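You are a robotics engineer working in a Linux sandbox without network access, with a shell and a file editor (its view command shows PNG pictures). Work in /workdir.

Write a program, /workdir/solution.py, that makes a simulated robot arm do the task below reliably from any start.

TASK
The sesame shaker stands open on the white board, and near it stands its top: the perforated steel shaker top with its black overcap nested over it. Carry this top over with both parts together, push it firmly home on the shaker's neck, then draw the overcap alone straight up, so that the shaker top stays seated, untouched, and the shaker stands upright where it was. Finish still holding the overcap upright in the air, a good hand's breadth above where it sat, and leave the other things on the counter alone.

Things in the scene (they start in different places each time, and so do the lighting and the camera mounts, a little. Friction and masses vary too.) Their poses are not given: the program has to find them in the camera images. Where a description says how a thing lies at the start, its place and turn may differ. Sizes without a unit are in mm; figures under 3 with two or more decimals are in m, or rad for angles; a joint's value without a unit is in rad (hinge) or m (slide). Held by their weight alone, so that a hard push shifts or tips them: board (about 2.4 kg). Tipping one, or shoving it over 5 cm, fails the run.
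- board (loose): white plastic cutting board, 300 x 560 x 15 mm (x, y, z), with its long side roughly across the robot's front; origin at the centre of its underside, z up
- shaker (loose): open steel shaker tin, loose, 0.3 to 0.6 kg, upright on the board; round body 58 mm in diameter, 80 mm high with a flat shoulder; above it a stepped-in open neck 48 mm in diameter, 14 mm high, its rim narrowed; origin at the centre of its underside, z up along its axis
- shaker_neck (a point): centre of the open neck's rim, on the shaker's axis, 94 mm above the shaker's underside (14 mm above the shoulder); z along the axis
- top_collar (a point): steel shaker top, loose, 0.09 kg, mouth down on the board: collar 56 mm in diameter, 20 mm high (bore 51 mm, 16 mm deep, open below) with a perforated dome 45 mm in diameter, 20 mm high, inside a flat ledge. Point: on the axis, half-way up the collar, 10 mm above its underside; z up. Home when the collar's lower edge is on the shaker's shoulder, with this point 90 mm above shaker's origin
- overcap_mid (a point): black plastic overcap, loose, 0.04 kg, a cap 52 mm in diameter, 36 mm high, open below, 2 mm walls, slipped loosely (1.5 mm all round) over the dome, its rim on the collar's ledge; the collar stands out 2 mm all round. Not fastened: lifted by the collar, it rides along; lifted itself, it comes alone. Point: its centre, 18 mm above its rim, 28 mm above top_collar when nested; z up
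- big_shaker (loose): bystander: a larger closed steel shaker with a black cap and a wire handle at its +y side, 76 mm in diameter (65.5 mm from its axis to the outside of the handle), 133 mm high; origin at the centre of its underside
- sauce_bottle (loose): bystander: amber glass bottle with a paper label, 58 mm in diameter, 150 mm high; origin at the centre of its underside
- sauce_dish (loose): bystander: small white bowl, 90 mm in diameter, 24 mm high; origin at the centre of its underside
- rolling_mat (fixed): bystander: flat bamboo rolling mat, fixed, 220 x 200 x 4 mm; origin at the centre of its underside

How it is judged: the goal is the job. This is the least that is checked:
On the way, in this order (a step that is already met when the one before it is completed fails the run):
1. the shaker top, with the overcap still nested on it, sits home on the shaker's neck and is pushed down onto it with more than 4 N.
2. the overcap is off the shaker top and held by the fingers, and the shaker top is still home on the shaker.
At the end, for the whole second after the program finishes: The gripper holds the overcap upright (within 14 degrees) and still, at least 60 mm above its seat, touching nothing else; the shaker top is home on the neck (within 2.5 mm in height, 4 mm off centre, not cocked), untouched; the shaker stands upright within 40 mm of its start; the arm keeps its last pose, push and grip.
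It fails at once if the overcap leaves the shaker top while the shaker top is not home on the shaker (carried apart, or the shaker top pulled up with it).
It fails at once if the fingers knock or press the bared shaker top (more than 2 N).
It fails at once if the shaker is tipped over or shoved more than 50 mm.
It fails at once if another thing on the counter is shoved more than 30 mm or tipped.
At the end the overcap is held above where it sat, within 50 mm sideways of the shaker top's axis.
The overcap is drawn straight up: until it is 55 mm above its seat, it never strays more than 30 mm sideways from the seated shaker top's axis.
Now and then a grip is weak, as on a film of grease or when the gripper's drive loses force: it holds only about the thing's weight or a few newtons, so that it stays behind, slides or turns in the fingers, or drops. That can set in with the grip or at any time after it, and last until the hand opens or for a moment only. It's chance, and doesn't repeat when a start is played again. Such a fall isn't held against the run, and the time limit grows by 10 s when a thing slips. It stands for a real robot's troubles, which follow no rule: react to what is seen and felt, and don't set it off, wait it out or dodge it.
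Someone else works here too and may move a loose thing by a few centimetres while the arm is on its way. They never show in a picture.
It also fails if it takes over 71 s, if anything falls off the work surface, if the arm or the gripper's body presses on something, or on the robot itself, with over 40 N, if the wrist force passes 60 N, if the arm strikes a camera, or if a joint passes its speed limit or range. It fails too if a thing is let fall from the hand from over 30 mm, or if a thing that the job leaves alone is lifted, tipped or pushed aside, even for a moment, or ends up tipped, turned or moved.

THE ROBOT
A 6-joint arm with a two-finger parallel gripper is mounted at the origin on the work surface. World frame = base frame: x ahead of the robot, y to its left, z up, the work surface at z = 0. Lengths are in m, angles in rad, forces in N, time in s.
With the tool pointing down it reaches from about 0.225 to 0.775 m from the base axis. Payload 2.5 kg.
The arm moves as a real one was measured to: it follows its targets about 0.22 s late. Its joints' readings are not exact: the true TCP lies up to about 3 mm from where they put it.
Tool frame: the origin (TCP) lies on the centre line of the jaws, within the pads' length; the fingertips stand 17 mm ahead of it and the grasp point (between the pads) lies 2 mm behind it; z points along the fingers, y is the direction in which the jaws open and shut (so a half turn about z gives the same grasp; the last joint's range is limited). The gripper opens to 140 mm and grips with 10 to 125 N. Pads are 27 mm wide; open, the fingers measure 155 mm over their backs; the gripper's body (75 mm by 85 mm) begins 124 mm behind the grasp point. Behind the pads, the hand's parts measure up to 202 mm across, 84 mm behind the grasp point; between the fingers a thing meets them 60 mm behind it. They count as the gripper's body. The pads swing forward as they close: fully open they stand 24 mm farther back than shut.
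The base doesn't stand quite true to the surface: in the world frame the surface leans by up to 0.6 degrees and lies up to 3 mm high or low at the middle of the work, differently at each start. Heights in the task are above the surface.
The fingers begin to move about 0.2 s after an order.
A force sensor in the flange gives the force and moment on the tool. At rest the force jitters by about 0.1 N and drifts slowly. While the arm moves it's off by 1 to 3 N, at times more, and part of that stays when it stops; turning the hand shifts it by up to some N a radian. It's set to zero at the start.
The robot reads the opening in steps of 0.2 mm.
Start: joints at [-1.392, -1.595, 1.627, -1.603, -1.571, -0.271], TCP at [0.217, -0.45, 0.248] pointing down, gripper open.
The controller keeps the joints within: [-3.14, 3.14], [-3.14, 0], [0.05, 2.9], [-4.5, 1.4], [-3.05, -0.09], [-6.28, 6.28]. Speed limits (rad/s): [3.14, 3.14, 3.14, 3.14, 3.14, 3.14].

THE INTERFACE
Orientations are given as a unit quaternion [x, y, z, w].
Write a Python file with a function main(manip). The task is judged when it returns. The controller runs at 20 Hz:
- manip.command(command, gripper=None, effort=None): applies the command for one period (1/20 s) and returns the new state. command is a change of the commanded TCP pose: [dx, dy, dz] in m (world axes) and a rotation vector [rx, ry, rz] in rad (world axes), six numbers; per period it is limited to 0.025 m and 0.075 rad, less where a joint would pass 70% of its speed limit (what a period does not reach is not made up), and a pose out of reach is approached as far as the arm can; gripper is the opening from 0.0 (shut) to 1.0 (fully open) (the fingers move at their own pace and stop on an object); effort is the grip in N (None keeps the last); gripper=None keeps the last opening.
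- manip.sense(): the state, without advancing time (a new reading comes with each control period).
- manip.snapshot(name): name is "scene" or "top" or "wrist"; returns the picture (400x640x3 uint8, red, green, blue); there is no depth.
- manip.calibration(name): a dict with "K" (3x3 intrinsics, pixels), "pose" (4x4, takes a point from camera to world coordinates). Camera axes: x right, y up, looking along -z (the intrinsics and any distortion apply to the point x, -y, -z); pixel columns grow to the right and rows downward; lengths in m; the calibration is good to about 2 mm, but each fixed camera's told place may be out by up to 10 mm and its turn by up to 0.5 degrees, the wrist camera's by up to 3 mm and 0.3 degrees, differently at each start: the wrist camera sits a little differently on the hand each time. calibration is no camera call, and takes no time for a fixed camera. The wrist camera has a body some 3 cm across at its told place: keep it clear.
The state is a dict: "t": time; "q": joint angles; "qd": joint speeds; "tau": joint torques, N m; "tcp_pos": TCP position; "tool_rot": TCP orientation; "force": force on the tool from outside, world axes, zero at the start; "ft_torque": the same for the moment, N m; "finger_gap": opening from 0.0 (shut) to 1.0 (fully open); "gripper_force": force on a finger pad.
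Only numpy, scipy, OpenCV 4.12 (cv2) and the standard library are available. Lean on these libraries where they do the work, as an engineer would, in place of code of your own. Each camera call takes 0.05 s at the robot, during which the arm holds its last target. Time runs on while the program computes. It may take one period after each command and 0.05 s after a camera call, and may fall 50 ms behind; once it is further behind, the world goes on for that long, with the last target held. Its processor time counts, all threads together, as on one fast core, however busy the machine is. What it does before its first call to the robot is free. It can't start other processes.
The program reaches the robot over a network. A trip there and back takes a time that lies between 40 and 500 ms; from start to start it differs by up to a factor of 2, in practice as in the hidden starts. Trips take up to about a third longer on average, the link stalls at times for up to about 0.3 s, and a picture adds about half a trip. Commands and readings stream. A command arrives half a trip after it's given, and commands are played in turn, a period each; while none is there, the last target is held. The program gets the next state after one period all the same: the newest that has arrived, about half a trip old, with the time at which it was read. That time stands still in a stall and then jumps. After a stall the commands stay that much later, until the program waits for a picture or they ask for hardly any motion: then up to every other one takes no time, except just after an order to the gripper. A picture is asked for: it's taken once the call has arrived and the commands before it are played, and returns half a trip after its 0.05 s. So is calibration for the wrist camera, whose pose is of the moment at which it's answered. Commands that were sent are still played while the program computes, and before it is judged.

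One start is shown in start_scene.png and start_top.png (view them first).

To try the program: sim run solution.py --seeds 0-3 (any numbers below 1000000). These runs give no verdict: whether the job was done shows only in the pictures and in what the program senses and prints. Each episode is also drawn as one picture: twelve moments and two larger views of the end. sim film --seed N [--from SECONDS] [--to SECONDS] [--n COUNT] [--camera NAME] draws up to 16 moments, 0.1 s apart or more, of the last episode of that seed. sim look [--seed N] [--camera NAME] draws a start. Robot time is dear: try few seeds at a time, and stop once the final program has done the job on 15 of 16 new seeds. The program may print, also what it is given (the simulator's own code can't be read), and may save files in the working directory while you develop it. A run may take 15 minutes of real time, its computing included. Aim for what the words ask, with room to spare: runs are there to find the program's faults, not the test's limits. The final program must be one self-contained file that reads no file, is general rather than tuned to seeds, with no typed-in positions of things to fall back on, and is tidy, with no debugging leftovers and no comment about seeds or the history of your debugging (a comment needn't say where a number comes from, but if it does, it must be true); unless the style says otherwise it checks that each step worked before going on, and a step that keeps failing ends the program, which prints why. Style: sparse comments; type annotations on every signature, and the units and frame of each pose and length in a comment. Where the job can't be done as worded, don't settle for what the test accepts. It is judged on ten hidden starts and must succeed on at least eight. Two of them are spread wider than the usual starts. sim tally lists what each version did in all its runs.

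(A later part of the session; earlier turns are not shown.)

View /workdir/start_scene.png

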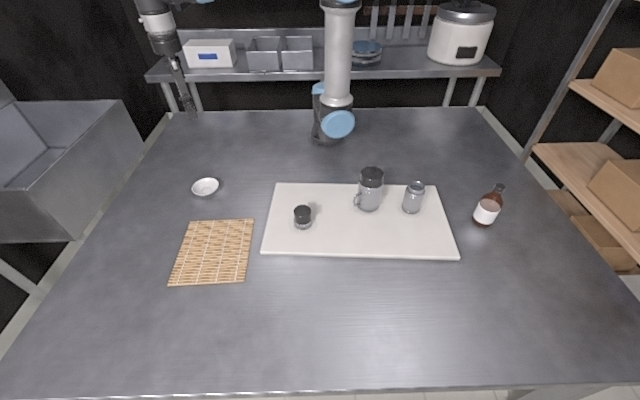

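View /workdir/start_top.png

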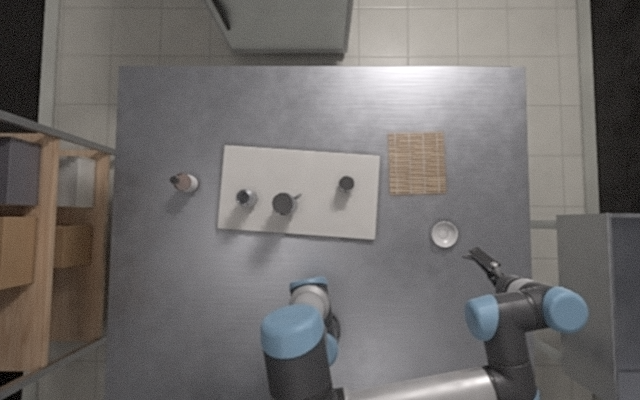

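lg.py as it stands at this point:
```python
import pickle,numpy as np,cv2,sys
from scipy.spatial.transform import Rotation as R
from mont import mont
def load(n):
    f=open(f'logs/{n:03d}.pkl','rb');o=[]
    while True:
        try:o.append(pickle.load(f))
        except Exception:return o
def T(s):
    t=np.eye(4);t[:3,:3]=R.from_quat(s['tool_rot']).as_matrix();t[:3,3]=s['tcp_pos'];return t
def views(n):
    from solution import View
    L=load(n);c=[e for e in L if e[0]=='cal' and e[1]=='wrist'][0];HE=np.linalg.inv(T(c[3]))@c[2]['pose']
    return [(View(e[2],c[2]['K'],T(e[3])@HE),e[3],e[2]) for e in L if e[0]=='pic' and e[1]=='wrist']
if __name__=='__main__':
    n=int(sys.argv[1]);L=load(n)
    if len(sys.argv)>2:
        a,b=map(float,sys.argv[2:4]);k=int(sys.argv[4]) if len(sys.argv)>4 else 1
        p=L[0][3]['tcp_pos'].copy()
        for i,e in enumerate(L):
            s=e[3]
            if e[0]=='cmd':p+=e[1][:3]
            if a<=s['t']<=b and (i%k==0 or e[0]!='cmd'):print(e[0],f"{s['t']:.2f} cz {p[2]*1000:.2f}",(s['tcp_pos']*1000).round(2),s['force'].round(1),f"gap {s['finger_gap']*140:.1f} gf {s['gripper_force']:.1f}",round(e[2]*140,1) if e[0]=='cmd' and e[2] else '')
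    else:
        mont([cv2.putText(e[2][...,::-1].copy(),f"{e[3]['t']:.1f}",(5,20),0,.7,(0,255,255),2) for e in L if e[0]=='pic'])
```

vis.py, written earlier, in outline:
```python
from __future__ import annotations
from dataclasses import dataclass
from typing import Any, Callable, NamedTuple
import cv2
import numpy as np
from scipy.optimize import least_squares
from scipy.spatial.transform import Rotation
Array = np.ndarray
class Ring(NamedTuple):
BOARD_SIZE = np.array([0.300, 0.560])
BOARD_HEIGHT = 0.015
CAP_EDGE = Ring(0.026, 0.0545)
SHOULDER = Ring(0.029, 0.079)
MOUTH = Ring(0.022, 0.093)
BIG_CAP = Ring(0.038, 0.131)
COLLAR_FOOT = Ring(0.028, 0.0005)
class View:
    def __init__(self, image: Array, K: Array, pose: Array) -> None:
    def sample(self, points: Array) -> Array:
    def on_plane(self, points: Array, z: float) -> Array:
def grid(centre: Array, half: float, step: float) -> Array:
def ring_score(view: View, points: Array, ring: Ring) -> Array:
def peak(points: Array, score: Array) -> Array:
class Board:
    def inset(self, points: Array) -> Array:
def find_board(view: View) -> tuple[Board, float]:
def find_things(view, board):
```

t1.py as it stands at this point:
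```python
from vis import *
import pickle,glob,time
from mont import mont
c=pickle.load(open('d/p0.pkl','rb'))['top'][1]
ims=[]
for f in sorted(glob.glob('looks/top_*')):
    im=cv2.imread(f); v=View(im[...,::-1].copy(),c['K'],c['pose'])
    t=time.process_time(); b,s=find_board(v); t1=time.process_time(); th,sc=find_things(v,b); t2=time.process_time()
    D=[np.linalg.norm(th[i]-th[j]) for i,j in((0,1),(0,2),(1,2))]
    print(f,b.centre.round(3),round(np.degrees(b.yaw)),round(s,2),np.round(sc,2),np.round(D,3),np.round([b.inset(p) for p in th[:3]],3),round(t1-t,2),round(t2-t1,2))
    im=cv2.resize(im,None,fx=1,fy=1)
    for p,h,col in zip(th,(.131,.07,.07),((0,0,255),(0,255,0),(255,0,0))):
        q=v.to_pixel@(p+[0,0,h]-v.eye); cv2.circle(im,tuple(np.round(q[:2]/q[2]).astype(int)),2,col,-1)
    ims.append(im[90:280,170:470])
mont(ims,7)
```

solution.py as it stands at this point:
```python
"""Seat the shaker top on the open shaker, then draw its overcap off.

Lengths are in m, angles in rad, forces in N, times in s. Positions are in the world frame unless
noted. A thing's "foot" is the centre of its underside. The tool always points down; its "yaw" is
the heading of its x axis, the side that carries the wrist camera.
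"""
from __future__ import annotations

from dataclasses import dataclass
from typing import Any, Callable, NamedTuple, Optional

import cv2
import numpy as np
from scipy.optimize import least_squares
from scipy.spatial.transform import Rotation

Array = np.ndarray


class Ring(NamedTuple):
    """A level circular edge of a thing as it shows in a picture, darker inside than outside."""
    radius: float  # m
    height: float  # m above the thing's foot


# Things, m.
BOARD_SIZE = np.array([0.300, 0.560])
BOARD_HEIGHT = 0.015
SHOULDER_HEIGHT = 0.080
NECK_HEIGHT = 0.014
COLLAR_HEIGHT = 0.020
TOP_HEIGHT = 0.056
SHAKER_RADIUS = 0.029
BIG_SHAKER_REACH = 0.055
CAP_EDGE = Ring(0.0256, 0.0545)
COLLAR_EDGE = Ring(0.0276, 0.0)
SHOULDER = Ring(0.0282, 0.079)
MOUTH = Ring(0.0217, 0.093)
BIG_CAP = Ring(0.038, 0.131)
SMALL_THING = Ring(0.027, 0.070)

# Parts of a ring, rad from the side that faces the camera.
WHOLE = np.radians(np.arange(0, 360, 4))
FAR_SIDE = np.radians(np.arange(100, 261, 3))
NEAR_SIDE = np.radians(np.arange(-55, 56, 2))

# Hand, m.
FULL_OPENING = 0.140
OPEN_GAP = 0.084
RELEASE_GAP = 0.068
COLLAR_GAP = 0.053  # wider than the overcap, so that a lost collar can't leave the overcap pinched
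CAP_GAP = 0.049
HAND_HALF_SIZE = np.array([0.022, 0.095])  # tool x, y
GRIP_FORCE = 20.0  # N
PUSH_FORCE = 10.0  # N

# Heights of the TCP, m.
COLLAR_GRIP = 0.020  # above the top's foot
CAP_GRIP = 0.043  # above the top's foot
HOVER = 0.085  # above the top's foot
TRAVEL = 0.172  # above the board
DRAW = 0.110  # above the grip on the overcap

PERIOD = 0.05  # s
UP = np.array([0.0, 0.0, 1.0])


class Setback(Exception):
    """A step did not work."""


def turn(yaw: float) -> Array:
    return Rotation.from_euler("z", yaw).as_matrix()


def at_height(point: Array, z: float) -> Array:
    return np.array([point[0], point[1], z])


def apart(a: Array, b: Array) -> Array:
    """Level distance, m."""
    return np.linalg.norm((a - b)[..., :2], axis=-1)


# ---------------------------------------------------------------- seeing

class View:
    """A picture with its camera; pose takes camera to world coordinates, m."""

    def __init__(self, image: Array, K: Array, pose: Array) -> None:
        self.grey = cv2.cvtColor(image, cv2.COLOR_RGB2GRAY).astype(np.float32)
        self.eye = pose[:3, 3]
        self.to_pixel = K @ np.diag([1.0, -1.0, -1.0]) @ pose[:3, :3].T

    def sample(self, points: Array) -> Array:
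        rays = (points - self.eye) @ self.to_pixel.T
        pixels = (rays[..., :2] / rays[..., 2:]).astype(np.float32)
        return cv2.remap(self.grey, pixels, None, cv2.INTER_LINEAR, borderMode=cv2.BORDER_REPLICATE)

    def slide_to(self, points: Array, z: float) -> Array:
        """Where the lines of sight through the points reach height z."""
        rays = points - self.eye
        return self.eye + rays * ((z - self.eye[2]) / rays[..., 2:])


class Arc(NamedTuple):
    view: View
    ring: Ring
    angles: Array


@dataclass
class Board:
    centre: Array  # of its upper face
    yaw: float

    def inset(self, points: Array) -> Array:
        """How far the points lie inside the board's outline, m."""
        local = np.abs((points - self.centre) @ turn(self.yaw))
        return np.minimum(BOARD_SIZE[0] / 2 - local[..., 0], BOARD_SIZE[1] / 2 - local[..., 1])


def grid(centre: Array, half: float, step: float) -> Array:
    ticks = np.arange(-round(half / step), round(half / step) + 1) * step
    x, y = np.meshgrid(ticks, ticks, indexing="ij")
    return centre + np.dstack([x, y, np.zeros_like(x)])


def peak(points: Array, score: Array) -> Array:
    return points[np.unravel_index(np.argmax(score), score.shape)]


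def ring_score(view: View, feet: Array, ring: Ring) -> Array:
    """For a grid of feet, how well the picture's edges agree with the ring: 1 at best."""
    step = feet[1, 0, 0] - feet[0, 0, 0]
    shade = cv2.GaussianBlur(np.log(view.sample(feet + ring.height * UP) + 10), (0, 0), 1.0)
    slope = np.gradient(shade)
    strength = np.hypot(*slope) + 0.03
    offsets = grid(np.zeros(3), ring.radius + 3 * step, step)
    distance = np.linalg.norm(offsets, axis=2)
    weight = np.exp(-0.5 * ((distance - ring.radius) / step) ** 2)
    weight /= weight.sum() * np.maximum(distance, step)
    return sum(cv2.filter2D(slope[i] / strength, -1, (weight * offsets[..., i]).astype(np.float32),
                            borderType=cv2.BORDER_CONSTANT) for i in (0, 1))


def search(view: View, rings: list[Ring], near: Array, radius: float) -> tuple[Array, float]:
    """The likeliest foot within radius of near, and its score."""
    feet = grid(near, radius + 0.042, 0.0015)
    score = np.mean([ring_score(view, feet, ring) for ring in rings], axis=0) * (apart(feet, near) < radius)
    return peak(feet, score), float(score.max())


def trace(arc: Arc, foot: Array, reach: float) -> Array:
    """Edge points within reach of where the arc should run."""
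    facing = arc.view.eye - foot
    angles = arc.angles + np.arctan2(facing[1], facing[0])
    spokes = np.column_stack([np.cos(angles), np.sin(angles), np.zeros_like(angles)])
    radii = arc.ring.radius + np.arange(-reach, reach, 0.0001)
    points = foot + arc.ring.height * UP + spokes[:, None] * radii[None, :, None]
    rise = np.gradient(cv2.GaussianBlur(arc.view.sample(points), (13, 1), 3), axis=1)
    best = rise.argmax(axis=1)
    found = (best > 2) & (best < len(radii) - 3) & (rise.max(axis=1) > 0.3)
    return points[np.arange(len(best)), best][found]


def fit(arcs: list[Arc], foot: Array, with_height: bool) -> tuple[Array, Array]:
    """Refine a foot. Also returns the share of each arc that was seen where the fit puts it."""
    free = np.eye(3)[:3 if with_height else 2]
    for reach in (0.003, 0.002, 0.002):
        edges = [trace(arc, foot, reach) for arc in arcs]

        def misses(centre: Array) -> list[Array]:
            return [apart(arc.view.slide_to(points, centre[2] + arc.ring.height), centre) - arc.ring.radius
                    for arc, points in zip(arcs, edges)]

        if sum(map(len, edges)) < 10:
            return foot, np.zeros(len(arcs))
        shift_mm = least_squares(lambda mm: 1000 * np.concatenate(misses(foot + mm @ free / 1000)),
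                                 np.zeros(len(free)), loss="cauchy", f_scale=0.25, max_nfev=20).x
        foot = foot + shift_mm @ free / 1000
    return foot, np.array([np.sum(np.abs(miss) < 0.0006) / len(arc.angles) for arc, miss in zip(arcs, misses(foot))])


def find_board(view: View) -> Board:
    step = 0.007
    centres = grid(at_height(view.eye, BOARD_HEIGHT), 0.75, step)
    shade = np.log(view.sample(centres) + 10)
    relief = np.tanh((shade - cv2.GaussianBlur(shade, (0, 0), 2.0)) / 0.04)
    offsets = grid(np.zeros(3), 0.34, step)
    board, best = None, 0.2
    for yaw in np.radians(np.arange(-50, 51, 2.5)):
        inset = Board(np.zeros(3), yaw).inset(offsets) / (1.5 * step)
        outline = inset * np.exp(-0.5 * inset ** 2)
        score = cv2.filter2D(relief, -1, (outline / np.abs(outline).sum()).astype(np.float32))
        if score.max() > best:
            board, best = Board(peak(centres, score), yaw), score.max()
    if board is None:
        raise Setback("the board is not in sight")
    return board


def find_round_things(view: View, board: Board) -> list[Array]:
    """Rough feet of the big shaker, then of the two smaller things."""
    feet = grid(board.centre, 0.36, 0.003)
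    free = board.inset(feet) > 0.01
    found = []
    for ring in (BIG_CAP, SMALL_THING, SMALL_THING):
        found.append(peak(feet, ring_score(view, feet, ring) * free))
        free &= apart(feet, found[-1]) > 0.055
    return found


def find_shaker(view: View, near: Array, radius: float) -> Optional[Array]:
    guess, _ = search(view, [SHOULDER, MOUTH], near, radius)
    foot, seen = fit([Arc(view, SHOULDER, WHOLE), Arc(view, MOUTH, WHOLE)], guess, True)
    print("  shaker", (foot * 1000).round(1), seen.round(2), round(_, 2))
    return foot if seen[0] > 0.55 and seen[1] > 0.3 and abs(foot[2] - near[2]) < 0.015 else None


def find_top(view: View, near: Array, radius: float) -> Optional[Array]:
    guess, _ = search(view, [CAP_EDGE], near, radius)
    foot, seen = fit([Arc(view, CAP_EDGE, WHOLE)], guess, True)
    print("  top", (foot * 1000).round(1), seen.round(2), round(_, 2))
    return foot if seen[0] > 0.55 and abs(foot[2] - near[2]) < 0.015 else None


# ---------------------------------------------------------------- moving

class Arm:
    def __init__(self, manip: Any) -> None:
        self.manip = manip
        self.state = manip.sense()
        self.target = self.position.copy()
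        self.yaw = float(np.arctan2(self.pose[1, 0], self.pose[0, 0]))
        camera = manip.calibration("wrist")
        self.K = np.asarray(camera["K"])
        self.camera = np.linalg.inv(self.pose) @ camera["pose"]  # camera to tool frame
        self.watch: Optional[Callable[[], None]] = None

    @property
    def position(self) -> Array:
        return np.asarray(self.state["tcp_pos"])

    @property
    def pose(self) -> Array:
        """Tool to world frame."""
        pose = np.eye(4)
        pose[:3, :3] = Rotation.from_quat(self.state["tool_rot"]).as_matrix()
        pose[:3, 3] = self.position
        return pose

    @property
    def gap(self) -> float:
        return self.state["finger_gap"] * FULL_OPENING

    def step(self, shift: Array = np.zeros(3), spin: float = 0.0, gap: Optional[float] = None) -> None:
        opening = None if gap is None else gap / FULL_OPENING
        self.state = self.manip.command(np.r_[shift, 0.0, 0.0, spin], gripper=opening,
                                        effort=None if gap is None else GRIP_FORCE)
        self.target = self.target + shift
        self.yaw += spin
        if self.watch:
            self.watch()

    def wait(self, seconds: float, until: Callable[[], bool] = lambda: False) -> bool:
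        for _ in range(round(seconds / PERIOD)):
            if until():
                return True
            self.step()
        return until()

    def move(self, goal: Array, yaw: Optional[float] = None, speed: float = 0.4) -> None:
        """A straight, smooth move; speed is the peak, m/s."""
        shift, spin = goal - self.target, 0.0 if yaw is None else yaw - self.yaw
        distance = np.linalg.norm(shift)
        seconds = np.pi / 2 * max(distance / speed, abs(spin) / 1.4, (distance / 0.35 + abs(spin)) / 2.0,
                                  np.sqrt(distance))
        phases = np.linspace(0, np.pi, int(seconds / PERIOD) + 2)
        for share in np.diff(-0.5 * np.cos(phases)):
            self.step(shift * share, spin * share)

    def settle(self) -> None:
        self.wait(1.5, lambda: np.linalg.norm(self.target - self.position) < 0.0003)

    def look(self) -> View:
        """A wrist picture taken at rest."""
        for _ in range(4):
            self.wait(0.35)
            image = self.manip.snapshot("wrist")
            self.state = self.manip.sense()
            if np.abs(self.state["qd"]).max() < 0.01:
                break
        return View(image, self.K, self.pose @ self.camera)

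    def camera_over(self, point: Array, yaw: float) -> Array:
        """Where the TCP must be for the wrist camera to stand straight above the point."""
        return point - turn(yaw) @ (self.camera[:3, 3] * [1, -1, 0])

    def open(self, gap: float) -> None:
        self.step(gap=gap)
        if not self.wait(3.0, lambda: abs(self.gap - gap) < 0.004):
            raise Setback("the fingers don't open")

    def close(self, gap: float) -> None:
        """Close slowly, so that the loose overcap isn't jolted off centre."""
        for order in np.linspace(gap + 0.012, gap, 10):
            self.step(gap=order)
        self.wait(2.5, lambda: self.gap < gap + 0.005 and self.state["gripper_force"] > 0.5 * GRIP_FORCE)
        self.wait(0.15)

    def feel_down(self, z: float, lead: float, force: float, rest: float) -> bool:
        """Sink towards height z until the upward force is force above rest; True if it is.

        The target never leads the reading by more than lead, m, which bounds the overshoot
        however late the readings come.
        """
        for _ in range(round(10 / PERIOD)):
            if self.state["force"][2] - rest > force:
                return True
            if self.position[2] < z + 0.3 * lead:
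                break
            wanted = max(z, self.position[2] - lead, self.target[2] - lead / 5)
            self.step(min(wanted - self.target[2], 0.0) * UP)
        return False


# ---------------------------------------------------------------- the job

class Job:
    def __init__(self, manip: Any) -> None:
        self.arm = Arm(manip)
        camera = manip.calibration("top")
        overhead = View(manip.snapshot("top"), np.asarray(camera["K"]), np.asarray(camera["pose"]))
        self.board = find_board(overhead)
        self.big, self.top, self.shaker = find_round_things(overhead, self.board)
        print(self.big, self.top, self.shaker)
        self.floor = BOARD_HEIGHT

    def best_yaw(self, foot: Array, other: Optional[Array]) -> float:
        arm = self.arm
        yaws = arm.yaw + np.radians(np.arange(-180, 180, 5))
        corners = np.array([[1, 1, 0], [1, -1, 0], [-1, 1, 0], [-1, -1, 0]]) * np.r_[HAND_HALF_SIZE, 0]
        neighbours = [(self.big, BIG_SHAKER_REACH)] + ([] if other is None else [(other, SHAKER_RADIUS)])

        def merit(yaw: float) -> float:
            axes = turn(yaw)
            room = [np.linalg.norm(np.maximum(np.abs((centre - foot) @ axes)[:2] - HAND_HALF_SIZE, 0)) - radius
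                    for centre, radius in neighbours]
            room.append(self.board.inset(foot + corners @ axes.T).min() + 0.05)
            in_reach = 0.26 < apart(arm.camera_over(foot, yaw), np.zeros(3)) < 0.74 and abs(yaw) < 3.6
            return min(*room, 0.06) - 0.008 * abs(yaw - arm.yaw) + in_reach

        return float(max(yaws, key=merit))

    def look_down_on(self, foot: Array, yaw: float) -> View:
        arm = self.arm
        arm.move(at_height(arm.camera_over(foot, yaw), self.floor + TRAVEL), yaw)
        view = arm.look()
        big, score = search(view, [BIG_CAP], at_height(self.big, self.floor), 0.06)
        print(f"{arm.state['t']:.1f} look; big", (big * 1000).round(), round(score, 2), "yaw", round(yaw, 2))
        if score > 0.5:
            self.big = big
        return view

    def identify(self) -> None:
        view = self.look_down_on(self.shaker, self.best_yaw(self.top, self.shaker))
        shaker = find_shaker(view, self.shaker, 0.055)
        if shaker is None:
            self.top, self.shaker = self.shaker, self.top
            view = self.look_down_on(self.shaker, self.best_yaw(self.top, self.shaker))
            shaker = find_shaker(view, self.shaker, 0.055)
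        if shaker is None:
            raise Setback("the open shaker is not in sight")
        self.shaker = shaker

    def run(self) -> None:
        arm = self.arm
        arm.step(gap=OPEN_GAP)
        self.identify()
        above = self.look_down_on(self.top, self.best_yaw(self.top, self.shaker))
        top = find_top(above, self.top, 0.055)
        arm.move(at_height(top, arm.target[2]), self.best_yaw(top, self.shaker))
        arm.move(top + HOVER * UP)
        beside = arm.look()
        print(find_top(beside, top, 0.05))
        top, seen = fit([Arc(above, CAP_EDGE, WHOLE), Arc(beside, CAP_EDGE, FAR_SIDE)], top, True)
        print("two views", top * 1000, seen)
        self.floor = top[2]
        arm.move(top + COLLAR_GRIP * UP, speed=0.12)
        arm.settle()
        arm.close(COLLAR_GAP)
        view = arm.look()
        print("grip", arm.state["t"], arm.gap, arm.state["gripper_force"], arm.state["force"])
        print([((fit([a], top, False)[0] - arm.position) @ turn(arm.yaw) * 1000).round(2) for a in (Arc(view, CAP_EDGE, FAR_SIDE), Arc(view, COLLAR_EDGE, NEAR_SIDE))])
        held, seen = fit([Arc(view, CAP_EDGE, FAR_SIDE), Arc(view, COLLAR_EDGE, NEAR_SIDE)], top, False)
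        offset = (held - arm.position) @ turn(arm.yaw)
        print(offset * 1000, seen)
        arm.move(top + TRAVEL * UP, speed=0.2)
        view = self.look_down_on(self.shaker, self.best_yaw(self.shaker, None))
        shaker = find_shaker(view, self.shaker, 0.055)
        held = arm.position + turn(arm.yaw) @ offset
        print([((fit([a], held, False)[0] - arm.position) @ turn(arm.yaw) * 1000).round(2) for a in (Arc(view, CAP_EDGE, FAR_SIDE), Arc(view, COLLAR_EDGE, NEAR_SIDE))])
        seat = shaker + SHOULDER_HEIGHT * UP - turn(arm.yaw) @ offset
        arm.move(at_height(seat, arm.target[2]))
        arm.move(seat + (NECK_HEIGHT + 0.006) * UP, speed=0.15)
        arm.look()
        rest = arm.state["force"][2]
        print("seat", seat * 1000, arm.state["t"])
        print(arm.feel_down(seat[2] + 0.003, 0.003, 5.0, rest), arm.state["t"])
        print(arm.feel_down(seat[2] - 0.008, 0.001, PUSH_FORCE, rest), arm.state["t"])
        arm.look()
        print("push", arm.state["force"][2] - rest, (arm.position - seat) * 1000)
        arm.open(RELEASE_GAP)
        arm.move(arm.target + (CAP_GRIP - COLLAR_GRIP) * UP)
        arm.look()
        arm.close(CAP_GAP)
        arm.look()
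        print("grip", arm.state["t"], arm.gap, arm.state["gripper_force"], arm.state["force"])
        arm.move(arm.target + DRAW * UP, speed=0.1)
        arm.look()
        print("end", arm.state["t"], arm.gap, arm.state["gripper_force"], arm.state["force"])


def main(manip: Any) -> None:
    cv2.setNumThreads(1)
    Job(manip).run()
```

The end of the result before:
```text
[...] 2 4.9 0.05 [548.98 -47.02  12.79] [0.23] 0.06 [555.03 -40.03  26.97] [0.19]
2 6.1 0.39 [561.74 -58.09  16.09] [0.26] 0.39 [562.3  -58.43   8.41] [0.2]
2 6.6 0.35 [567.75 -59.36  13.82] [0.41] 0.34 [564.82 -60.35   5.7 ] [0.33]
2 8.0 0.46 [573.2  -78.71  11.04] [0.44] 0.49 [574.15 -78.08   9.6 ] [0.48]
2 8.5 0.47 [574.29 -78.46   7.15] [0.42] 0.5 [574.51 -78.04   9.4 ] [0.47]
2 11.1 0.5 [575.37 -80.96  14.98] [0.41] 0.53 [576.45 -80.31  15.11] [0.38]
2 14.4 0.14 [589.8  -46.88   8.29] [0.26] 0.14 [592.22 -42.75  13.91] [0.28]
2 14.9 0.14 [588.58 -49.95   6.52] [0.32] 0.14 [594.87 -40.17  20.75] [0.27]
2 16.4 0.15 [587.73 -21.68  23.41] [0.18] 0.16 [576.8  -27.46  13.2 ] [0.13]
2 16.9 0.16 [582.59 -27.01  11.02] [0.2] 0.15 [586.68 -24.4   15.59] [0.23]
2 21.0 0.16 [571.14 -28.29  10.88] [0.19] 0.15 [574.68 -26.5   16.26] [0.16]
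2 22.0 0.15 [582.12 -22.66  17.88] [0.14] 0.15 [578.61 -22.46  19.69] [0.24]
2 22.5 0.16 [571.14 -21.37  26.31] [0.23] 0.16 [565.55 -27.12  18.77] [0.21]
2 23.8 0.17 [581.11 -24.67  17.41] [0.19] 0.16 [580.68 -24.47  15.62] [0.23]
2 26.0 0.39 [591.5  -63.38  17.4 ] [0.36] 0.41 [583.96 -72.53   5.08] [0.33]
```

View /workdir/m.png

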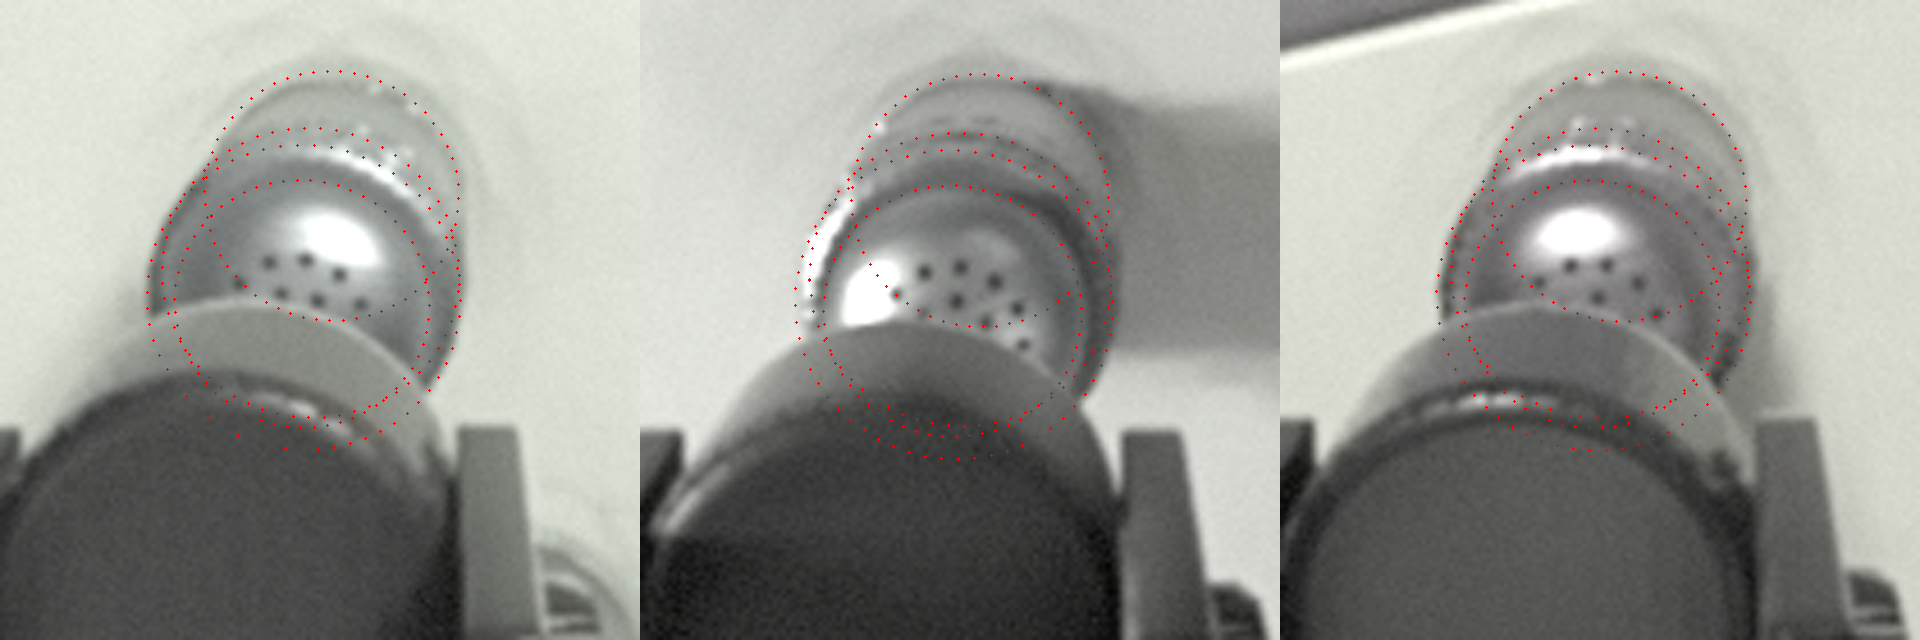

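```bash
cd /workdir; cat > solution.py <<'E'
"""Seat the shaker top on the open shaker, then draw its overcap off.

Lengths are in m, angles in rad, forces in N, times in s. Positions are in the world frame unless
noted. A thing's "foot" is the centre of its underside. The tool always points down; its "yaw" is
the heading of its x axis, the side that carries the wrist camera. The "hand frame" is the world
frame moved to the TCP and turned by the yaw.
"""
from __future__ import annotations

from typing import Any, Callable, NamedTuple, Optional

import cv2
import numpy as np
from scipy.optimize import least_squares
from scipy.spatial.transform import Rotation

Array = np.ndarray
Step = Callable[[], Optional["Step"]]


class Ring(NamedTuple):
    """A level circular edge of a thing as it shows in a picture, darker inside than outside."""
    radius: float  # m
    height: float  # m above the thing's foot


# Things, m.
BOARD_SIZE = np.array([0.300, 0.560])
BOARD_HEIGHT = 0.015
SHOULDER_HEIGHT = 0.080
NECK_HEIGHT = 0.014
DOME_HEIGHT = 0.038  # of the perforations, above the top's foot
SHAKER_RADIUS = 0.029
BIG_SHAKER_RADIUS = 0.055  # with an allowance for its handle
CAP_EDGE = Ring(0.0256, 0.0545)
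SHOULDER = Ring(0.0282, 0.079)
MOUTH = Ring(0.0217, 0.093)
BIG_CAP = Ring(0.0372, 0.131)
SMALL_THING = Ring(0.027, 0.070)  # either the top or the shaker, from afar

# Parts of a ring, rad from the side that faces the camera.
WHOLE = np.radians(np.arange(0, 360, 4))
FAR_SIDE = np.radians(np.arange(100, 261, 3))

# Finger gaps, m.
FULL_GAP = 0.140
OPEN_GAP = 0.084
RELEASE_GAP = 0.070
COLLAR_GAP = 0.0533  # wider than the overcap, so that losing the collar can't leave it pinched
CAP_GAP = 0.049  # wider than the dome

# Half sizes along the hand frame's x and y, m.
HAND_OUTLINE = np.array([0.022, 0.095])
PADS_OUTLINE = np.array([0.028, 0.050])  # all that is lower than the big shaker while seating

# Heights of the TCP, m.
COLLAR_GRIP = 0.0205  # above the top's foot
CAP_GRIP = 0.043  # above the top's foot
HOVER = 0.085  # above the top's foot
TRAVEL = 0.172  # above the board: a carried top clears the big shaker and the bottle
DRAW = 0.110  # above the grip on the overcap

GRIP_FORCE = 20.0  # N
PUSH_FORCE = 10.0  # N
TOUCH_FORCE = 5.0  # N
CRASH_FORCE = 30.0  # N
PERIOD = 0.05  # s
MAX_SETBACKS = 7
UP = np.array([0.0, 0.0, 1.0])


class Setback(Exception):
    """A step did not work; remedy is the step to go on with, if there is one."""

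    def __init__(self, why: str, remedy: Optional[Step] = None) -> None:
        super().__init__(why)
        self.remedy = remedy


def turn(yaw: float) -> Array:
    return Rotation.from_euler("z", yaw).as_matrix()


def at_height(point: Array, z: float) -> Array:
    return np.array([point[0], point[1], z])


def apart(a: Array, b: Array) -> Array:
    """Level distance, m."""
    return np.linalg.norm((a - b)[..., :2], axis=-1)


# ---------------------------------------------------------------- seeing

class View:
    """A picture with its camera; pose takes camera to world coordinates, m."""

    def __init__(self, image: Array, K: Array, pose: Array) -> None:
        self.grey = cv2.cvtColor(image, cv2.COLOR_RGB2GRAY).astype(np.float32)
        self.eye = pose[:3, 3]
        self.to_pixel = K @ np.diag([1.0, -1.0, -1.0]) @ pose[:3, :3].T

    def sample(self, points: Array) -> Array:
        rays = (points - self.eye) @ self.to_pixel.T
        pixels = (rays[..., :2] / rays[..., 2:]).astype(np.float32)
        return cv2.remap(self.grey, pixels, None, cv2.INTER_LINEAR, borderMode=cv2.BORDER_REPLICATE)

    def slide_to(self, points: Array, z: float) -> Array:
        """Where the lines of sight through the points reach height z."""
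        rays = points - self.eye
        return self.eye + rays * ((z - self.eye[2]) / rays[..., 2:])


class Arc(NamedTuple):
    view: View
    ring: Ring
    angles: Array  # rad from the side that faces the camera


class Board(NamedTuple):
    centre: Array  # of its upper face, world frame, m
    yaw: float  # rad

    def inset(self, points: Array) -> Array:
        """How far the points lie inside the board's outline, m."""
        local = np.abs((points - self.centre) @ turn(self.yaw))
        return np.minimum(BOARD_SIZE[0] / 2 - local[..., 0], BOARD_SIZE[1] / 2 - local[..., 1])


def grid(centre: Array, half: float, step: float) -> Array:
    """A level square of points; half its side and its step are in m."""
    ticks = np.arange(-round(half / step), round(half / step) + 1) * step
    x, y = np.meshgrid(ticks, ticks, indexing="ij")
    return centre + np.dstack([x, y, np.zeros_like(x)])


def peak(points: Array, score: Array) -> Array:
    return points[np.unravel_index(np.argmax(score), score.shape)]


def ring_score(view: View, feet: Array, ring: Ring) -> Array:
    """For a grid of feet, how well the picture's edges agree with the ring: 1 at best."""
    step = feet[1, 0, 0] - feet[0, 0, 0]
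    shade = cv2.GaussianBlur(np.log(view.sample(feet + ring.height * UP) + 10), (0, 0), 1.0)
    slope = np.gradient(shade)
    strength = np.hypot(*slope) + 0.03
    offsets = grid(np.zeros(3), ring.radius + 3 * step, step)
    distance = np.linalg.norm(offsets, axis=2)
    weight = np.exp(-0.5 * ((distance - ring.radius) / step) ** 2)
    weight /= weight.sum() * np.maximum(distance, step)
    return sum(cv2.filter2D(slope[i] / strength, -1, (weight * offsets[..., i]).astype(np.float32),
                            borderType=cv2.BORDER_CONSTANT) for i in (0, 1))


def search(view: View, rings: list[Ring], near: Array, radius: float) -> tuple[Array, float]:
    """The likeliest foot within radius, m, of near and at its height, with its score."""
    feet = grid(near, radius + 0.042, 0.0015)
    score = np.mean([ring_score(view, feet, ring) for ring in rings], axis=0)
    score[apart(feet, near) > radius] = -1
    return peak(feet, score), float(score.max())


def trace(arc: Arc, foot: Array, reach: float) -> Array:
    """Edge points within reach, m, of where the arc should run."""
    facing = arc.view.eye - foot
    angles = arc.angles + np.arctan2(facing[1], facing[0])
    spokes = np.column_stack([np.cos(angles), np.sin(angles), np.zeros_like(angles)])
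    radii = arc.ring.radius + np.arange(-reach, reach, 0.0001)
    points = foot + arc.ring.height * UP + spokes[:, None] * radii[None, :, None]
    rise = np.gradient(cv2.GaussianBlur(arc.view.sample(points), (13, 1), 3), axis=1)
    best = rise.argmax(axis=1)
    found = (best > 2) & (best < len(radii) - 3) & (rise.max(axis=1) > 0.3)
    return points[np.arange(len(best)), best][found]


def fit(arcs: list[Arc], foot: Array, with_height: bool) -> tuple[Array, Array]:
    """Refine a foot. Also returns the share of each arc that was seen where the fit puts it."""
    free = np.eye(3)[:3 if with_height else 2]

    def misses(centre: Array) -> list[Array]:
        return [apart(arc.view.slide_to(points, centre[2] + arc.ring.height), centre) - arc.ring.radius
                for arc, points in zip(arcs, edges)]

    for reach in (0.003, 0.002, 0.002):
        edges = [trace(arc, foot, reach) for arc in arcs]
        if sum(map(len, edges)) < 10:
            return foot, np.zeros(len(arcs))
        shift_mm = least_squares(lambda mm: 1000 * np.concatenate(misses(foot + mm @ free / 1000)),
                                 np.zeros(len(free)), loss="cauchy", f_scale=0.25, max_nfev=20).x
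        foot = foot + shift_mm @ free / 1000
    return foot, np.array([np.sum(np.abs(miss) < 0.0006) / len(arc.angles)
                           for arc, miss in zip(arcs, misses(foot))])


def find_board(view: View) -> Board:
    step = 0.007  # m
    centres = grid(at_height(view.eye, BOARD_HEIGHT), 0.75, step)
    shade = np.log(view.sample(centres) + 10)
    relief = np.tanh((shade - cv2.GaussianBlur(shade, (0, 0), 2.0)) / 0.04)
    offsets = grid(np.zeros(3), 0.34, step)
    board, best = None, 0.2
    for yaw in np.radians(np.arange(-50, 51, 2.5)):
        inset = Board(np.zeros(3), yaw).inset(offsets) / (1.5 * step)
        outline = inset * np.exp(-0.5 * inset ** 2)
        score = cv2.filter2D(relief, -1, (outline / np.abs(outline).sum()).astype(np.float32))
        if score.max() > best:
            board, best = Board(peak(centres, score), yaw), score.max()
    if board is None:
        raise Setback("the board is not in sight")
    return board


def find_round_things(view: View, board: Board) -> list[Array]:
    """Rough feet of the big shaker, then of the two smaller things, the clearer one first."""
    feet = grid(board.centre, 0.36, 0.003)
    free = board.inset(feet) > 0.01
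    found = []
    for ring in (BIG_CAP, SMALL_THING, SMALL_THING):
        found.append(peak(feet, ring_score(view, feet, ring) * free))
        free &= apart(feet, found[-1]) > 0.055
    return found


def find_shaker(view: View, near: Array, radius: float) -> Optional[Array]:
    guess, _ = search(view, [SHOULDER, MOUTH], near, radius)
    foot, seen = fit([Arc(view, SHOULDER, WHOLE), Arc(view, MOUTH, WHOLE)], guess, True)
    print("  shaker", (foot * 1000).round(1), seen.round(2), round(_, 2))  #DBG
    return foot if seen[0] > 0.6 and seen[1] > 0.25 and abs(foot[2] - near[2]) < 0.015 else None


def find_capped_top(view: View, near: Array, radius: float) -> Optional[Array]:
    guess, _ = search(view, [CAP_EDGE], near, radius)
    foot, seen = fit([Arc(view, CAP_EDGE, WHOLE)], guess, True)
    print("  top", (foot * 1000).round(1), seen.round(2), round(_, 2))  #DBG
    return foot if seen[0] > 0.55 and abs(foot[2] - near[2]) < 0.014 else None


def cap_shift(view: View, foot: Array) -> Array:
    """How far the overcap appears from where a top at foot would wear it, m; inf if it's unseen.

    The view is oblique, so a change of height shows too, at about half its size.
    """
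    guess, _ = search(view, [CAP_EDGE], foot, 0.015)
    fits = [fit([Arc(view, CAP_EDGE, FAR_SIDE)], start, False) for start in (foot, guess)]
    found, seen = max(fits, key=lambda result: result[1][0])
    print("  shift", ((found - foot) * 1000).round(2), seen.round(2), round(_, 2))  #DBG
    return found - foot if seen[0] > 0.45 else np.full(3, np.inf)


def shows_perforations(view: View, foot: Array) -> bool:
    """Whether the bared dome of a top at foot is in the picture."""
    shade = view.sample(grid(foot + DOME_HEIGHT * UP, 0.016, 0.0005))
    dents = cv2.morphologyEx(shade, cv2.MORPH_BLACKHAT, cv2.getStructuringElement(cv2.MORPH_ELLIPSE, (9, 9)))
    _, _, stats, _ = cv2.connectedComponentsWithStats((dents > 0.15 * shade).astype(np.uint8))
    sizes = stats[1:, [cv2.CC_STAT_WIDTH, cv2.CC_STAT_HEIGHT]]
    holes = np.all((sizes >= 2) & (sizes <= 8), axis=1)
    print("  holes", holes.sum())  #DBG
    return bool(holes.sum() >= 3)


# ---------------------------------------------------------------- moving

class Arm:
    def __init__(self, manip: Any) -> None:
        self.manip = manip
        self.state = manip.sense()
        self.target = self.position.copy()  # commanded TCP position
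        self.yaw = float(np.arctan2(self.pose[1, 0], self.pose[0, 0]))  # commanded
        camera = manip.calibration("wrist")
        self.K = np.asarray(camera["K"])
        self.camera = np.linalg.inv(self.pose) @ camera["pose"]  # camera to tool frame, m
        self.watch: Optional[Callable[[], None]] = None  # called on every reading

    @property
    def position(self) -> Array:
        return np.asarray(self.state["tcp_pos"])

    @property
    def pose(self) -> Array:
        """Tool to world frame, m."""
        pose = np.eye(4)
        pose[:3, :3] = Rotation.from_quat(self.state["tool_rot"]).as_matrix()
        pose[:3, 3] = self.position
        return pose

    @property
    def gap(self) -> float:
        """Between the pads, m."""
        return self.state["finger_gap"] * FULL_GAP

    @property
    def upward_force(self) -> float:
        return self.state["force"][2]

    def step(self, shift: Array = np.zeros(3), spin: float = 0.0, gap: Optional[float] = None) -> None:
        grip = {} if gap is None else {"gripper": gap / FULL_GAP, "effort": GRIP_FORCE}
        self.state = self.manip.command(np.r_[shift, 0.0, 0.0, spin], **grip)
        self.target = self.target + shift
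        self.yaw += spin
        if self.watch:
            self.watch()

    def wait(self, seconds: float, until: Callable[[], bool] = lambda: False) -> bool:
        for _ in range(round(seconds / PERIOD)):
            if until():
                return True
            self.step()
        return until()

    def move(self, goal: Array, yaw: Optional[float] = None, speed: float = 0.4) -> None:
        """A straight, smooth move; speed is the peak, m/s."""
        shift, spin = goal - self.target, 0.0 if yaw is None else yaw - self.yaw
        distance = np.linalg.norm(shift)
        seconds = np.pi / 2 * max(distance / speed, np.sqrt(distance), abs(spin) / 1.4,
                                  (distance / 0.35 + abs(spin)) / 2.0)
        for share in np.diff(-0.5 * np.cos(np.linspace(0, np.pi, int(seconds / PERIOD) + 2))):
            self.step(shift * share, spin * share)
            if shift[2] < 0 and self.upward_force > CRASH_FORCE:
                self.move(at_height(self.target, self.position[2] + 0.02))
                raise Setback("the hand came down on something")

    def settle(self) -> None:
        self.wait(1.5, lambda: np.linalg.norm(self.target - self.position) < 0.0005)

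    def feel_down(self, z: float, lead: float, force: float) -> bool:
        """Sink towards height z until the upward force reads force; True if it does.

        The target never leads the reading by more than lead, m, which bounds the overshoot
        however late the readings come.
        """
        for _ in range(round(10 / PERIOD)):
            if self.upward_force > force:
                return True
            if self.position[2] < z:
                break
            wanted = max(z - lead / 2, self.position[2] - lead, self.target[2] - lead / 5)
            self.step(min(wanted - self.target[2], 0.0) * UP)
        return False

    def look(self) -> View:
        """A wrist picture taken at rest."""
        for pause in (0.55, 0.2, 0.2, 0.2):
            self.wait(pause)
            image = self.manip.snapshot("wrist")
            self.state = self.manip.sense()
            if np.abs(self.state["qd"]).max() < 0.012:
                break
        if self.watch:
            self.watch()
        return View(image, self.K, self.pose @ self.camera)

    def camera_over(self, point: Array, yaw: float) -> Array:
        """Where the TCP must be for the wrist camera to stand straight above the point."""
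        return point - turn(yaw) @ (self.camera[:3, 3] * [1, -1, 0])

    def open(self, gap: float) -> None:
        self.watch = None
        self.step(gap=gap)
        if not self.wait(3.0, lambda: self.gap > gap - 0.004):
            raise Setback("the fingers don't open")

    def close(self, gap: float) -> None:
        """Close slowly, so that the loose overcap isn't jolted off centre."""
        for order in np.linspace(gap + 0.012, gap, 10):
            self.step(gap=order)
        self.wait(2.0, lambda: self.gap < gap + 0.005)

    def grips(self, gap: float) -> bool:
        """Whether fingers ordered to gap, m, have stopped on something a little wider, in full force."""
        return gap + 0.0005 < self.gap < gap + 0.005 and self.state["gripper_force"] > 0.4 * GRIP_FORCE

    def is_empty(self, gap: float) -> bool:
        return self.gap < gap + 0.0005 and self.state["gripper_force"] < 0.2 * GRIP_FORCE


# ---------------------------------------------------------------- the job

class Job:
    """Each step returns the next one, or raises a Setback."""

    def __init__(self, manip: Any) -> None:
        self.arm = Arm(manip)
        camera = manip.calibration("top")
        overhead = View(manip.snapshot("top"), np.asarray(camera["K"]), np.asarray(camera["pose"]))
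        self.board = find_board(overhead)
        self.big, self.top, self.shaker = find_round_things(overhead, self.board)  # feet
        self.floor = BOARD_HEIGHT  # height of the board's face
        self.held = np.zeros(3)  # the top's foot when last gripped, hand frame
        self.rest_force = 0.0  # upward force read with the top hanging free

    @property
    def home(self) -> Array:
        """The foot of the seated top."""
        return self.shaker + SHOULDER_HEIGHT * UP

    def room(self, foot: Array, yaw: float, outline: Array) -> float:
        """Clearance around a hand lowered on foot, m. What lies well off the board counts as taken."""
        axes = turn(yaw)
        corners = np.array([[1, 1, 0], [1, -1, 0], [-1, 1, 0], [-1, -1, 0]]) * np.r_[outline, 0]
        gaps = [self.board.inset(foot + corners @ axes.T).min() + 0.05]
        for centre, radius in ((self.big, BIG_SHAKER_RADIUS), (self.shaker, SHAKER_RADIUS)):
            if centre is self.big or apart(centre, foot) > 0.04:
                beyond = np.abs((centre - foot) @ axes)[:2] - outline
                gaps.append(np.linalg.norm(np.maximum(beyond, 0)) - radius)
        return min(gaps)

    def best_yaw(self, foot: Array, outline: Array) -> float:
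        arm = self.arm

        def merit(yaw: float) -> float:
            in_reach = 0.27 < apart(arm.camera_over(foot, yaw), np.zeros(3)) < 0.73 and abs(yaw) < 3.6
            return in_reach + min(self.room(foot, yaw, outline), 0.05) - 0.008 * abs(yaw - arm.yaw)

        return float(max(arm.yaw + np.radians(np.arange(-180, 180, 6)), key=merit))

    def rise(self) -> None:
        if self.arm.target[2] < self.floor + TRAVEL - 0.01:
            self.arm.move(at_height(self.arm.target, self.floor + TRAVEL), speed=0.2)

    def look_down_on(self, point: Array, yaw: float) -> View:
        arm = self.arm
        self.rise()
        arm.move(at_height(arm.camera_over(point, yaw), self.floor + TRAVEL), yaw)
        view = arm.look()
        if np.linalg.norm(arm.target - arm.position) > 0.002:  # the goal was out of reach
            arm.target = arm.position.copy()
        big, score = search(view, [BIG_CAP], at_height(self.big, self.floor), 0.07)
        print(f"{arm.state['t']:.1f} look; big", (big * 1000).round(), round(score, 2), (self.big * 1000).round(), "yaw", round(yaw, 2))  #DBG
        if score > 0.42:
            self.big = big
        return view

    def locate(self, find: Callable[[View, Array, float], Optional[Array]], near: Array, outline: Array,
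               missing: Setback) -> tuple[Array, View]:
        """Find a foot from straight above, with the hand already turned to be lowered on it."""
        ahead, radius = 0.0, 0.065
        foot = None
        for _ in range(4):
            yaw = self.best_yaw(near, outline)
            view = self.look_down_on(near + turn(yaw)[:, 0] * ahead, yaw)
            foot = find(view, near, radius)
            if foot is None:
                if ahead:
                    break
                ahead, radius = 0.07, 0.14  # the picture ends just beyond the point under the camera
                continue
            wanted = min(0.02, self.room(foot, self.best_yaw(foot, outline), outline) - 0.005)
            print("  room", round(self.room(foot, yaw, outline), 3), round(wanted, 3))  #DBG
            if apart(foot, view.eye) < 0.03 and self.room(foot, yaw, outline) > wanted:
                break
            near, ahead, radius = foot, 0.0, 0.065
        if foot is None:
            raise missing
        return foot, view

    def find_top(self, view: View, near: Array, radius: float) -> Optional[Array]:
        """The capped top on the board or, failing that, on the shaker."""
        foot = find_capped_top(view, at_height(near, self.floor), radius)
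        if foot is not None and apart(foot, self.shaker) > 0.03:
            return foot
        return find_capped_top(view, self.home + NECK_HEIGHT / 2 * UP, 0.02)

    def slip(self, view: View) -> float:
        """How far the overcap appears to have moved in the hand since it was gripped, m."""
        arm = self.arm
        return float(np.linalg.norm(cap_shift(view, arm.position + turn(arm.yaw) @ self.held)))

    def note_grip(self, view: View, foot: Array) -> bool:
        """Record how the thing lies in the hand; False if it isn't near foot."""
        shift = cap_shift(view, foot)
        if np.linalg.norm(shift) > 0.007:
            return False
        self.held = (foot + shift - self.arm.position) @ turn(self.arm.yaw)
        print("  held", (self.held * 1000).round(2), round(self.arm.gap * 1000, 1), round(self.arm.state["gripper_force"], 1))  #DBG
        return True

    def grip_pose(self, foot: Array, height: float) -> Array:
        """TCP position, height above foot, that centres the jaws on it, as the last grip showed."""
        return foot + turn(self.arm.yaw) @ [0.0, -self.held[1], height]

    def identify(self) -> Step:
        """Tell the shaker from the top."""
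        self.arm.step(gap=OPEN_GAP)
        view = self.look_down_on(self.shaker, self.best_yaw(self.shaker, PADS_OUTLINE))
        shaker = find_shaker(view, self.shaker, 0.06)
        if shaker is None:
            top = find_capped_top(view, self.shaker, 0.06)
            if top is not None:
                self.top, self.shaker = top, self.top
            shaker, _ = self.locate(find_shaker, self.shaker, PADS_OUTLINE,
                                    Setback("the open shaker is not in sight", self.swap_guesses))
        self.shaker, self.floor = shaker, shaker[2]
        return self.approach_top

    def swap_guesses(self) -> Step:
        self.top, self.shaker = self.shaker, self.top
        return self.identify

    def approach_top(self) -> Step:
        arm = self.arm
        arm.open(OPEN_GAP)
        self.top, above = self.locate(self.find_top, self.top, HAND_OUTLINE,
                                      Setback("the top is not in sight, upright and with its overcap on"))
        arm.move(at_height(self.grip_pose(self.top, HOVER), arm.target[2]))
        arm.move(self.grip_pose(self.top, HOVER))
        beside = arm.look()
        if np.linalg.norm(cap_shift(beside, self.top)) > 0.004:
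            raise Setback("the top is no longer where it was seen", self.approach_top)
        self.top, _ = fit([Arc(above, CAP_EDGE, WHOLE), Arc(beside, CAP_EDGE, FAR_SIDE)], self.top, True)
        print("  two views", (self.top * 1000).round(1), _)  #DBG
        return self.grip_collar

    def grip_collar(self) -> Step:
        arm = self.arm
        arm.move(self.grip_pose(self.top, COLLAR_GRIP), speed=0.12)
        arm.settle()
        self.rest_force = arm.upward_force
        arm.close(COLLAR_GAP)
        if not self.note_grip(arm.look(), self.top) or arm.is_empty(COLLAR_GAP):
            raise Setback("the fingers missed the collar", self.approach_top)
        if not arm.grips(COLLAR_GAP):
            raise Setback("the grip on the collar is poor", self.regrip_collar)
        arm.watch = self.watch_top
        seated = apart(self.top, self.home) < 0.01 and abs(self.top[2] - self.home[2]) < 0.004
        return self.push_home if seated else self.carry

    def regrip_collar(self) -> Step:
        self.arm.open(RELEASE_GAP)
        return self.grip_collar

    def watch_top(self) -> None:
        if self.arm.is_empty(COLLAR_GAP):
            self.top = at_height(self.arm.position, self.floor)
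            raise Setback("the top slipped out of the fingers", self.approach_top)

    def carry(self) -> Step:
        """Bring the top over and lower it onto the neck, to just short of home."""
        arm = self.arm
        self.shaker, view = self.locate(find_shaker, self.shaker, PADS_OUTLINE,
                                        Setback("the open shaker is no longer in sight"))
        if self.slip(view) > 0.0015:
            raise Setback("the top has shifted in the fingers", self.set_down)
        self.rest_force = arm.upward_force
        seat = self.home - turn(arm.yaw) @ self.held
        arm.move(at_height(seat, arm.target[2]))
        arm.move(seat + (NECK_HEIGHT + 0.007) * UP, speed=0.15)
        arm.settle()
        if arm.feel_down(seat[2] + 0.004, 0.003, self.rest_force + TOUCH_FORCE):
            raise Setback("the collar caught on the neck", self.carry)
        self.rest_force = arm.upward_force
        return self.push_home

    def set_down(self) -> Step:
        """Put the top back where it was picked up."""
        arm = self.arm
        arm.move(at_height(self.top, arm.target[2]), self.best_yaw(self.top, HAND_OUTLINE))
        arm.move(self.top + (COLLAR_GRIP + 0.016) * UP, speed=0.2)
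        arm.settle()
        arm.feel_down(self.top[2] + COLLAR_GRIP + 0.001, 0.003, arm.upward_force + TOUCH_FORCE)
        return self.approach_top

    def push_home(self) -> Step:
        arm = self.arm
        seat_z = self.home[2] - self.held[2]
        arm.feel_down(seat_z - 0.0035, 0.0015, self.rest_force + PUSH_FORCE)
        view = arm.look()
        print("  push", round(arm.upward_force - self.rest_force, 1), round((arm.position[2] - seat_z) * 1000, 1))  #DBG
        # If the collar slid, the force may come from the fingertips on the shoulder.
        firm = self.slip(view) < 0.0007
        if firm and arm.upward_force > self.rest_force + 0.8 * PUSH_FORCE and arm.position[2] < seat_z + 0.0035:
            return self.grip_overcap
        if np.linalg.norm(cap_shift(view, self.home)) < 0.003:
            self.top = self.home
            raise Setback("the push did not take", self.regrip_collar)
        if firm:
            raise Setback("the top did not go home", self.carry)
        self.top = self.home
        raise Setback("the top slid in the fingers and is not home", self.approach_top)

    def grip_overcap(self) -> Step:
        arm = self.arm
        arm.open(RELEASE_GAP)
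        if np.linalg.norm(cap_shift(arm.look(), self.home)) > 0.007:
            raise Setback("the overcap is not on the seated top")
        arm.move(self.grip_pose(self.home, CAP_GRIP), speed=0.12)
        arm.settle()
        arm.close(CAP_GAP)
        if not (self.note_grip(arm.look(), self.home) and arm.grips(CAP_GAP)):
            raise Setback("the grip on the overcap is poor", self.grip_overcap)
        arm.watch = self.watch_overcap
        return self.draw_overcap

    def watch_overcap(self) -> None:
        if self.arm.is_empty(CAP_GAP):
            raise Setback("the overcap slipped out of the fingers", self.grip_overcap)

    def draw_overcap(self) -> None:
        arm = self.arm
        arm.move(arm.target + DRAW * UP, speed=0.1)
        view = arm.look()
        if self.slip(view) > 0.0015 or not arm.grips(CAP_GAP):
            raise Setback("the overcap is not held firmly", self.put_overcap_back)
        if not shows_perforations(view, self.home):
            raise Setback("the overcap is off, but the top can't be made out on the shaker")

    def put_overcap_back(self) -> Step:
        arm = self.arm
        grip_z = self.home[2] + CAP_GRIP
        arm.move(at_height(arm.target, grip_z + 0.025), speed=0.12)
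        arm.settle()
        arm.feel_down(grip_z + 0.003, 0.003, arm.upward_force + TOUCH_FORCE / 2)
        return self.grip_overcap

    def run(self) -> None:
        step: Optional[Step] = self.identify
        setbacks = 0
        while step:
            print(f"{self.arm.state['t']:.1f} {step.__name__}")  #DBG
            try:
                step = step()
            except Setback as setback:
                setbacks += 1
                if setback.remedy is None or setbacks > MAX_SETBACKS:
                    raise
                print(f"{self.arm.state['t']:.1f} s: {setback}; trying again")
                step = setback.remedy


def main(manip: Any) -> None:
    cv2.setNumThreads(1)
    try:
        Job(manip).run()
    except Setback as setback:
        print(f"Stopped: {setback}.")
    else:
        print("Done: the top is pushed home and the overcap is held above it.")
E
cat > t6.py <<'E'
from lg import *
from solution import *
import glob
np.set_printoptions(precision=2,suppress=True)
for n,sh in((0,(.5879,-.1943,.0147)),(1,(.5879,-.1943,.0147)),(3,(.5181,.0811,.0163)),(2,(.7005,.1476,.017))):
    V=views(n); print(n)
    shows_perforations(V[-1][0],np.array(sh)+[0,0,.08]); 
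    for k in (-2,-3): shows_perforations(V[k][0],np.array(sh)+[0,0,.08])
    shows_perforations(V[0][0],np.array(sh)+[0,0,.08])
    for v,s,im in V:
        if s['gripper_force']>5 and s['finger_gap']>.385:
            print(round(s['t'],1),end='');cap_shift(v,s['tcp_pos']+[0,0,-.0202])
    cap_shift(V[-5][0],np.array(sh)+[0,0,.08]);cap_shift(V[-3][0],np.array(sh)+[0,0,.08]);cap_shift(V[-1][0],np.array(sh)+[0,0,.08])
c=pickle.load(open('d/p0.pkl','rb'))['top'][1]
import vis
for f in sorted(glob.glob('looks/top_*')):
    im=cv2.imread(f)[...,::-1].copy(); v=View(im,c['K'],c['pose']); b=find_board(v); th=find_round_things(v,b)
    b2,_=vis.find_board(v); t2,_=vis.find_things(v,b2)
    e=[apart(th[0],t2[0])]+[min(apart(p,q) for q in t2[1:3]) for p in th[1:]]
    if max(e)>.006 or apart(b.centre,b2.centre)>.012: print(f,e,b,th)
E
python3 t6.py
```

```text
0
  holes 8
  holes 2
  holes 2
  holes 1
9.8  shift [0.82 0.67 0.  ] [1.] 0.56
12.5  shift [0.5  0.75 0.  ] [0.89] 0.54
13.0  shift [0.49 0.76 0.  ] [0.93] 0.54
14.5  shift [0.4  0.71 0.  ] [0.91] 0.59
15.0  shift [0.38 0.71 0.  ] [0.89] 0.6
21.2  shift [-1.34  3.65  0.  ] [0.91] 0.53
  shift [ 0.15 -0.14  0.  ] [0.89] 0.58
  shift [0.11 0.05 0.  ] [1.] 0.74
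  shift [ 4.75 -2.39  0.  ] [0.19] 0.35
1
  holes 9
  holes 2
  holes 3
  holes 1
10.0  shift [0.82 0.62 0.  ] [1.] 0.56
12.6  shift [0.47 0.8  0.  ] [0.89] 0.54
13.1  shift [0.48 0.83 0.  ] [0.89] 0.54
14.7  shift [0.41 0.8  0.  ] [0.89] 0.58
15.2  shift [0.42 0.81 0.  ] [0.89] 0.58
19.3  shift [0.54 0.82 0.  ] [0.93] 0.58
  shift [ 0.33 -0.26  0.  ] [0.93] 0.59
  shift [ 0.17 -0.22  0.  ] [1.] 0.76
  shift [-0.92 -2.5   0.  ] [0.24] 0.36
3
  holes 10
  holes 9
  holes 12
  holes 6
10.1  shift [-1.03 -0.3   0.  ] [0.96] 0.57
12.4  shift [-1.14  0.31  0.  ] [0.98] 0.5
12.9  shift [-1.14  0.29  0.  ] [0.96] 0.48
14.4  shift [-1.11  0.26  0.  ] [1.] 0.52
14.9  shift [-1.11  0.27  0.  ] [0.94] 0.51
20.9  shift [-0.37  3.71  0.  ] [0.89] 0.52
  shift [ 0.54 -0.13  0.  ] [0.94] 0.5
  shift [ 0.53 -0.05  0.  ] [1.] 0.81
  shift [-1.25 -7.01  0.  ] [0.28] 0.37
2
  holes 10
  holes 3
  holes 2
  holes 16
11.1  shift [-0.72  0.42  0.  ] [1.] 0.54
14.4  shift [-0.6 -0.7  0. ] [0.98] 0.37
14.9  shift [-0.61 -0.72  0.  ] [0.96] 0.37
16.4  shift [-0.46 -0.65  0.  ] [1.] 0.39
16.9  shift [-0.48 -0.67  0.  ] [0.96] 0.38
21.0  shift [-0.86 -0.4   0.  ] [1.] 0.38
  shift [-0.07  0.18  0.  ] [1.] 0.37
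  shift [-0.12  0.1   0.  ] [1.] 0.7
  shift [ 6.04 -5.22  0.  ] [0.22] 0.4
looks/top_15.png [np.float64(0.9164766007238874), np.float64(0.6316686056044771), np.float64(0.463595883571241)] Board(centre=array([ 0.78, -0.47,  0.01]), yaw=np.float64(-0.04363323129985824)) [array([ 0.9 , -0.65,  0.01]), array([ 0.78, -0.73,  0.01]), array([ 0.93, -0.29,  0.01])]
looks/top_41.png [np.float64(0.22278759128270442), np.float64(0.0016270069809612554), np.float64(0.41181413758906177)] Board(centre=array([0.62, 0.12, 0.01]), yaw=np.float64(0.04363323129985824)) [array([0.61, 0.1 , 0.01]), array([ 0.67, -0.06,  0.01]), array([0.6 , 0.35, 0.01])]
```

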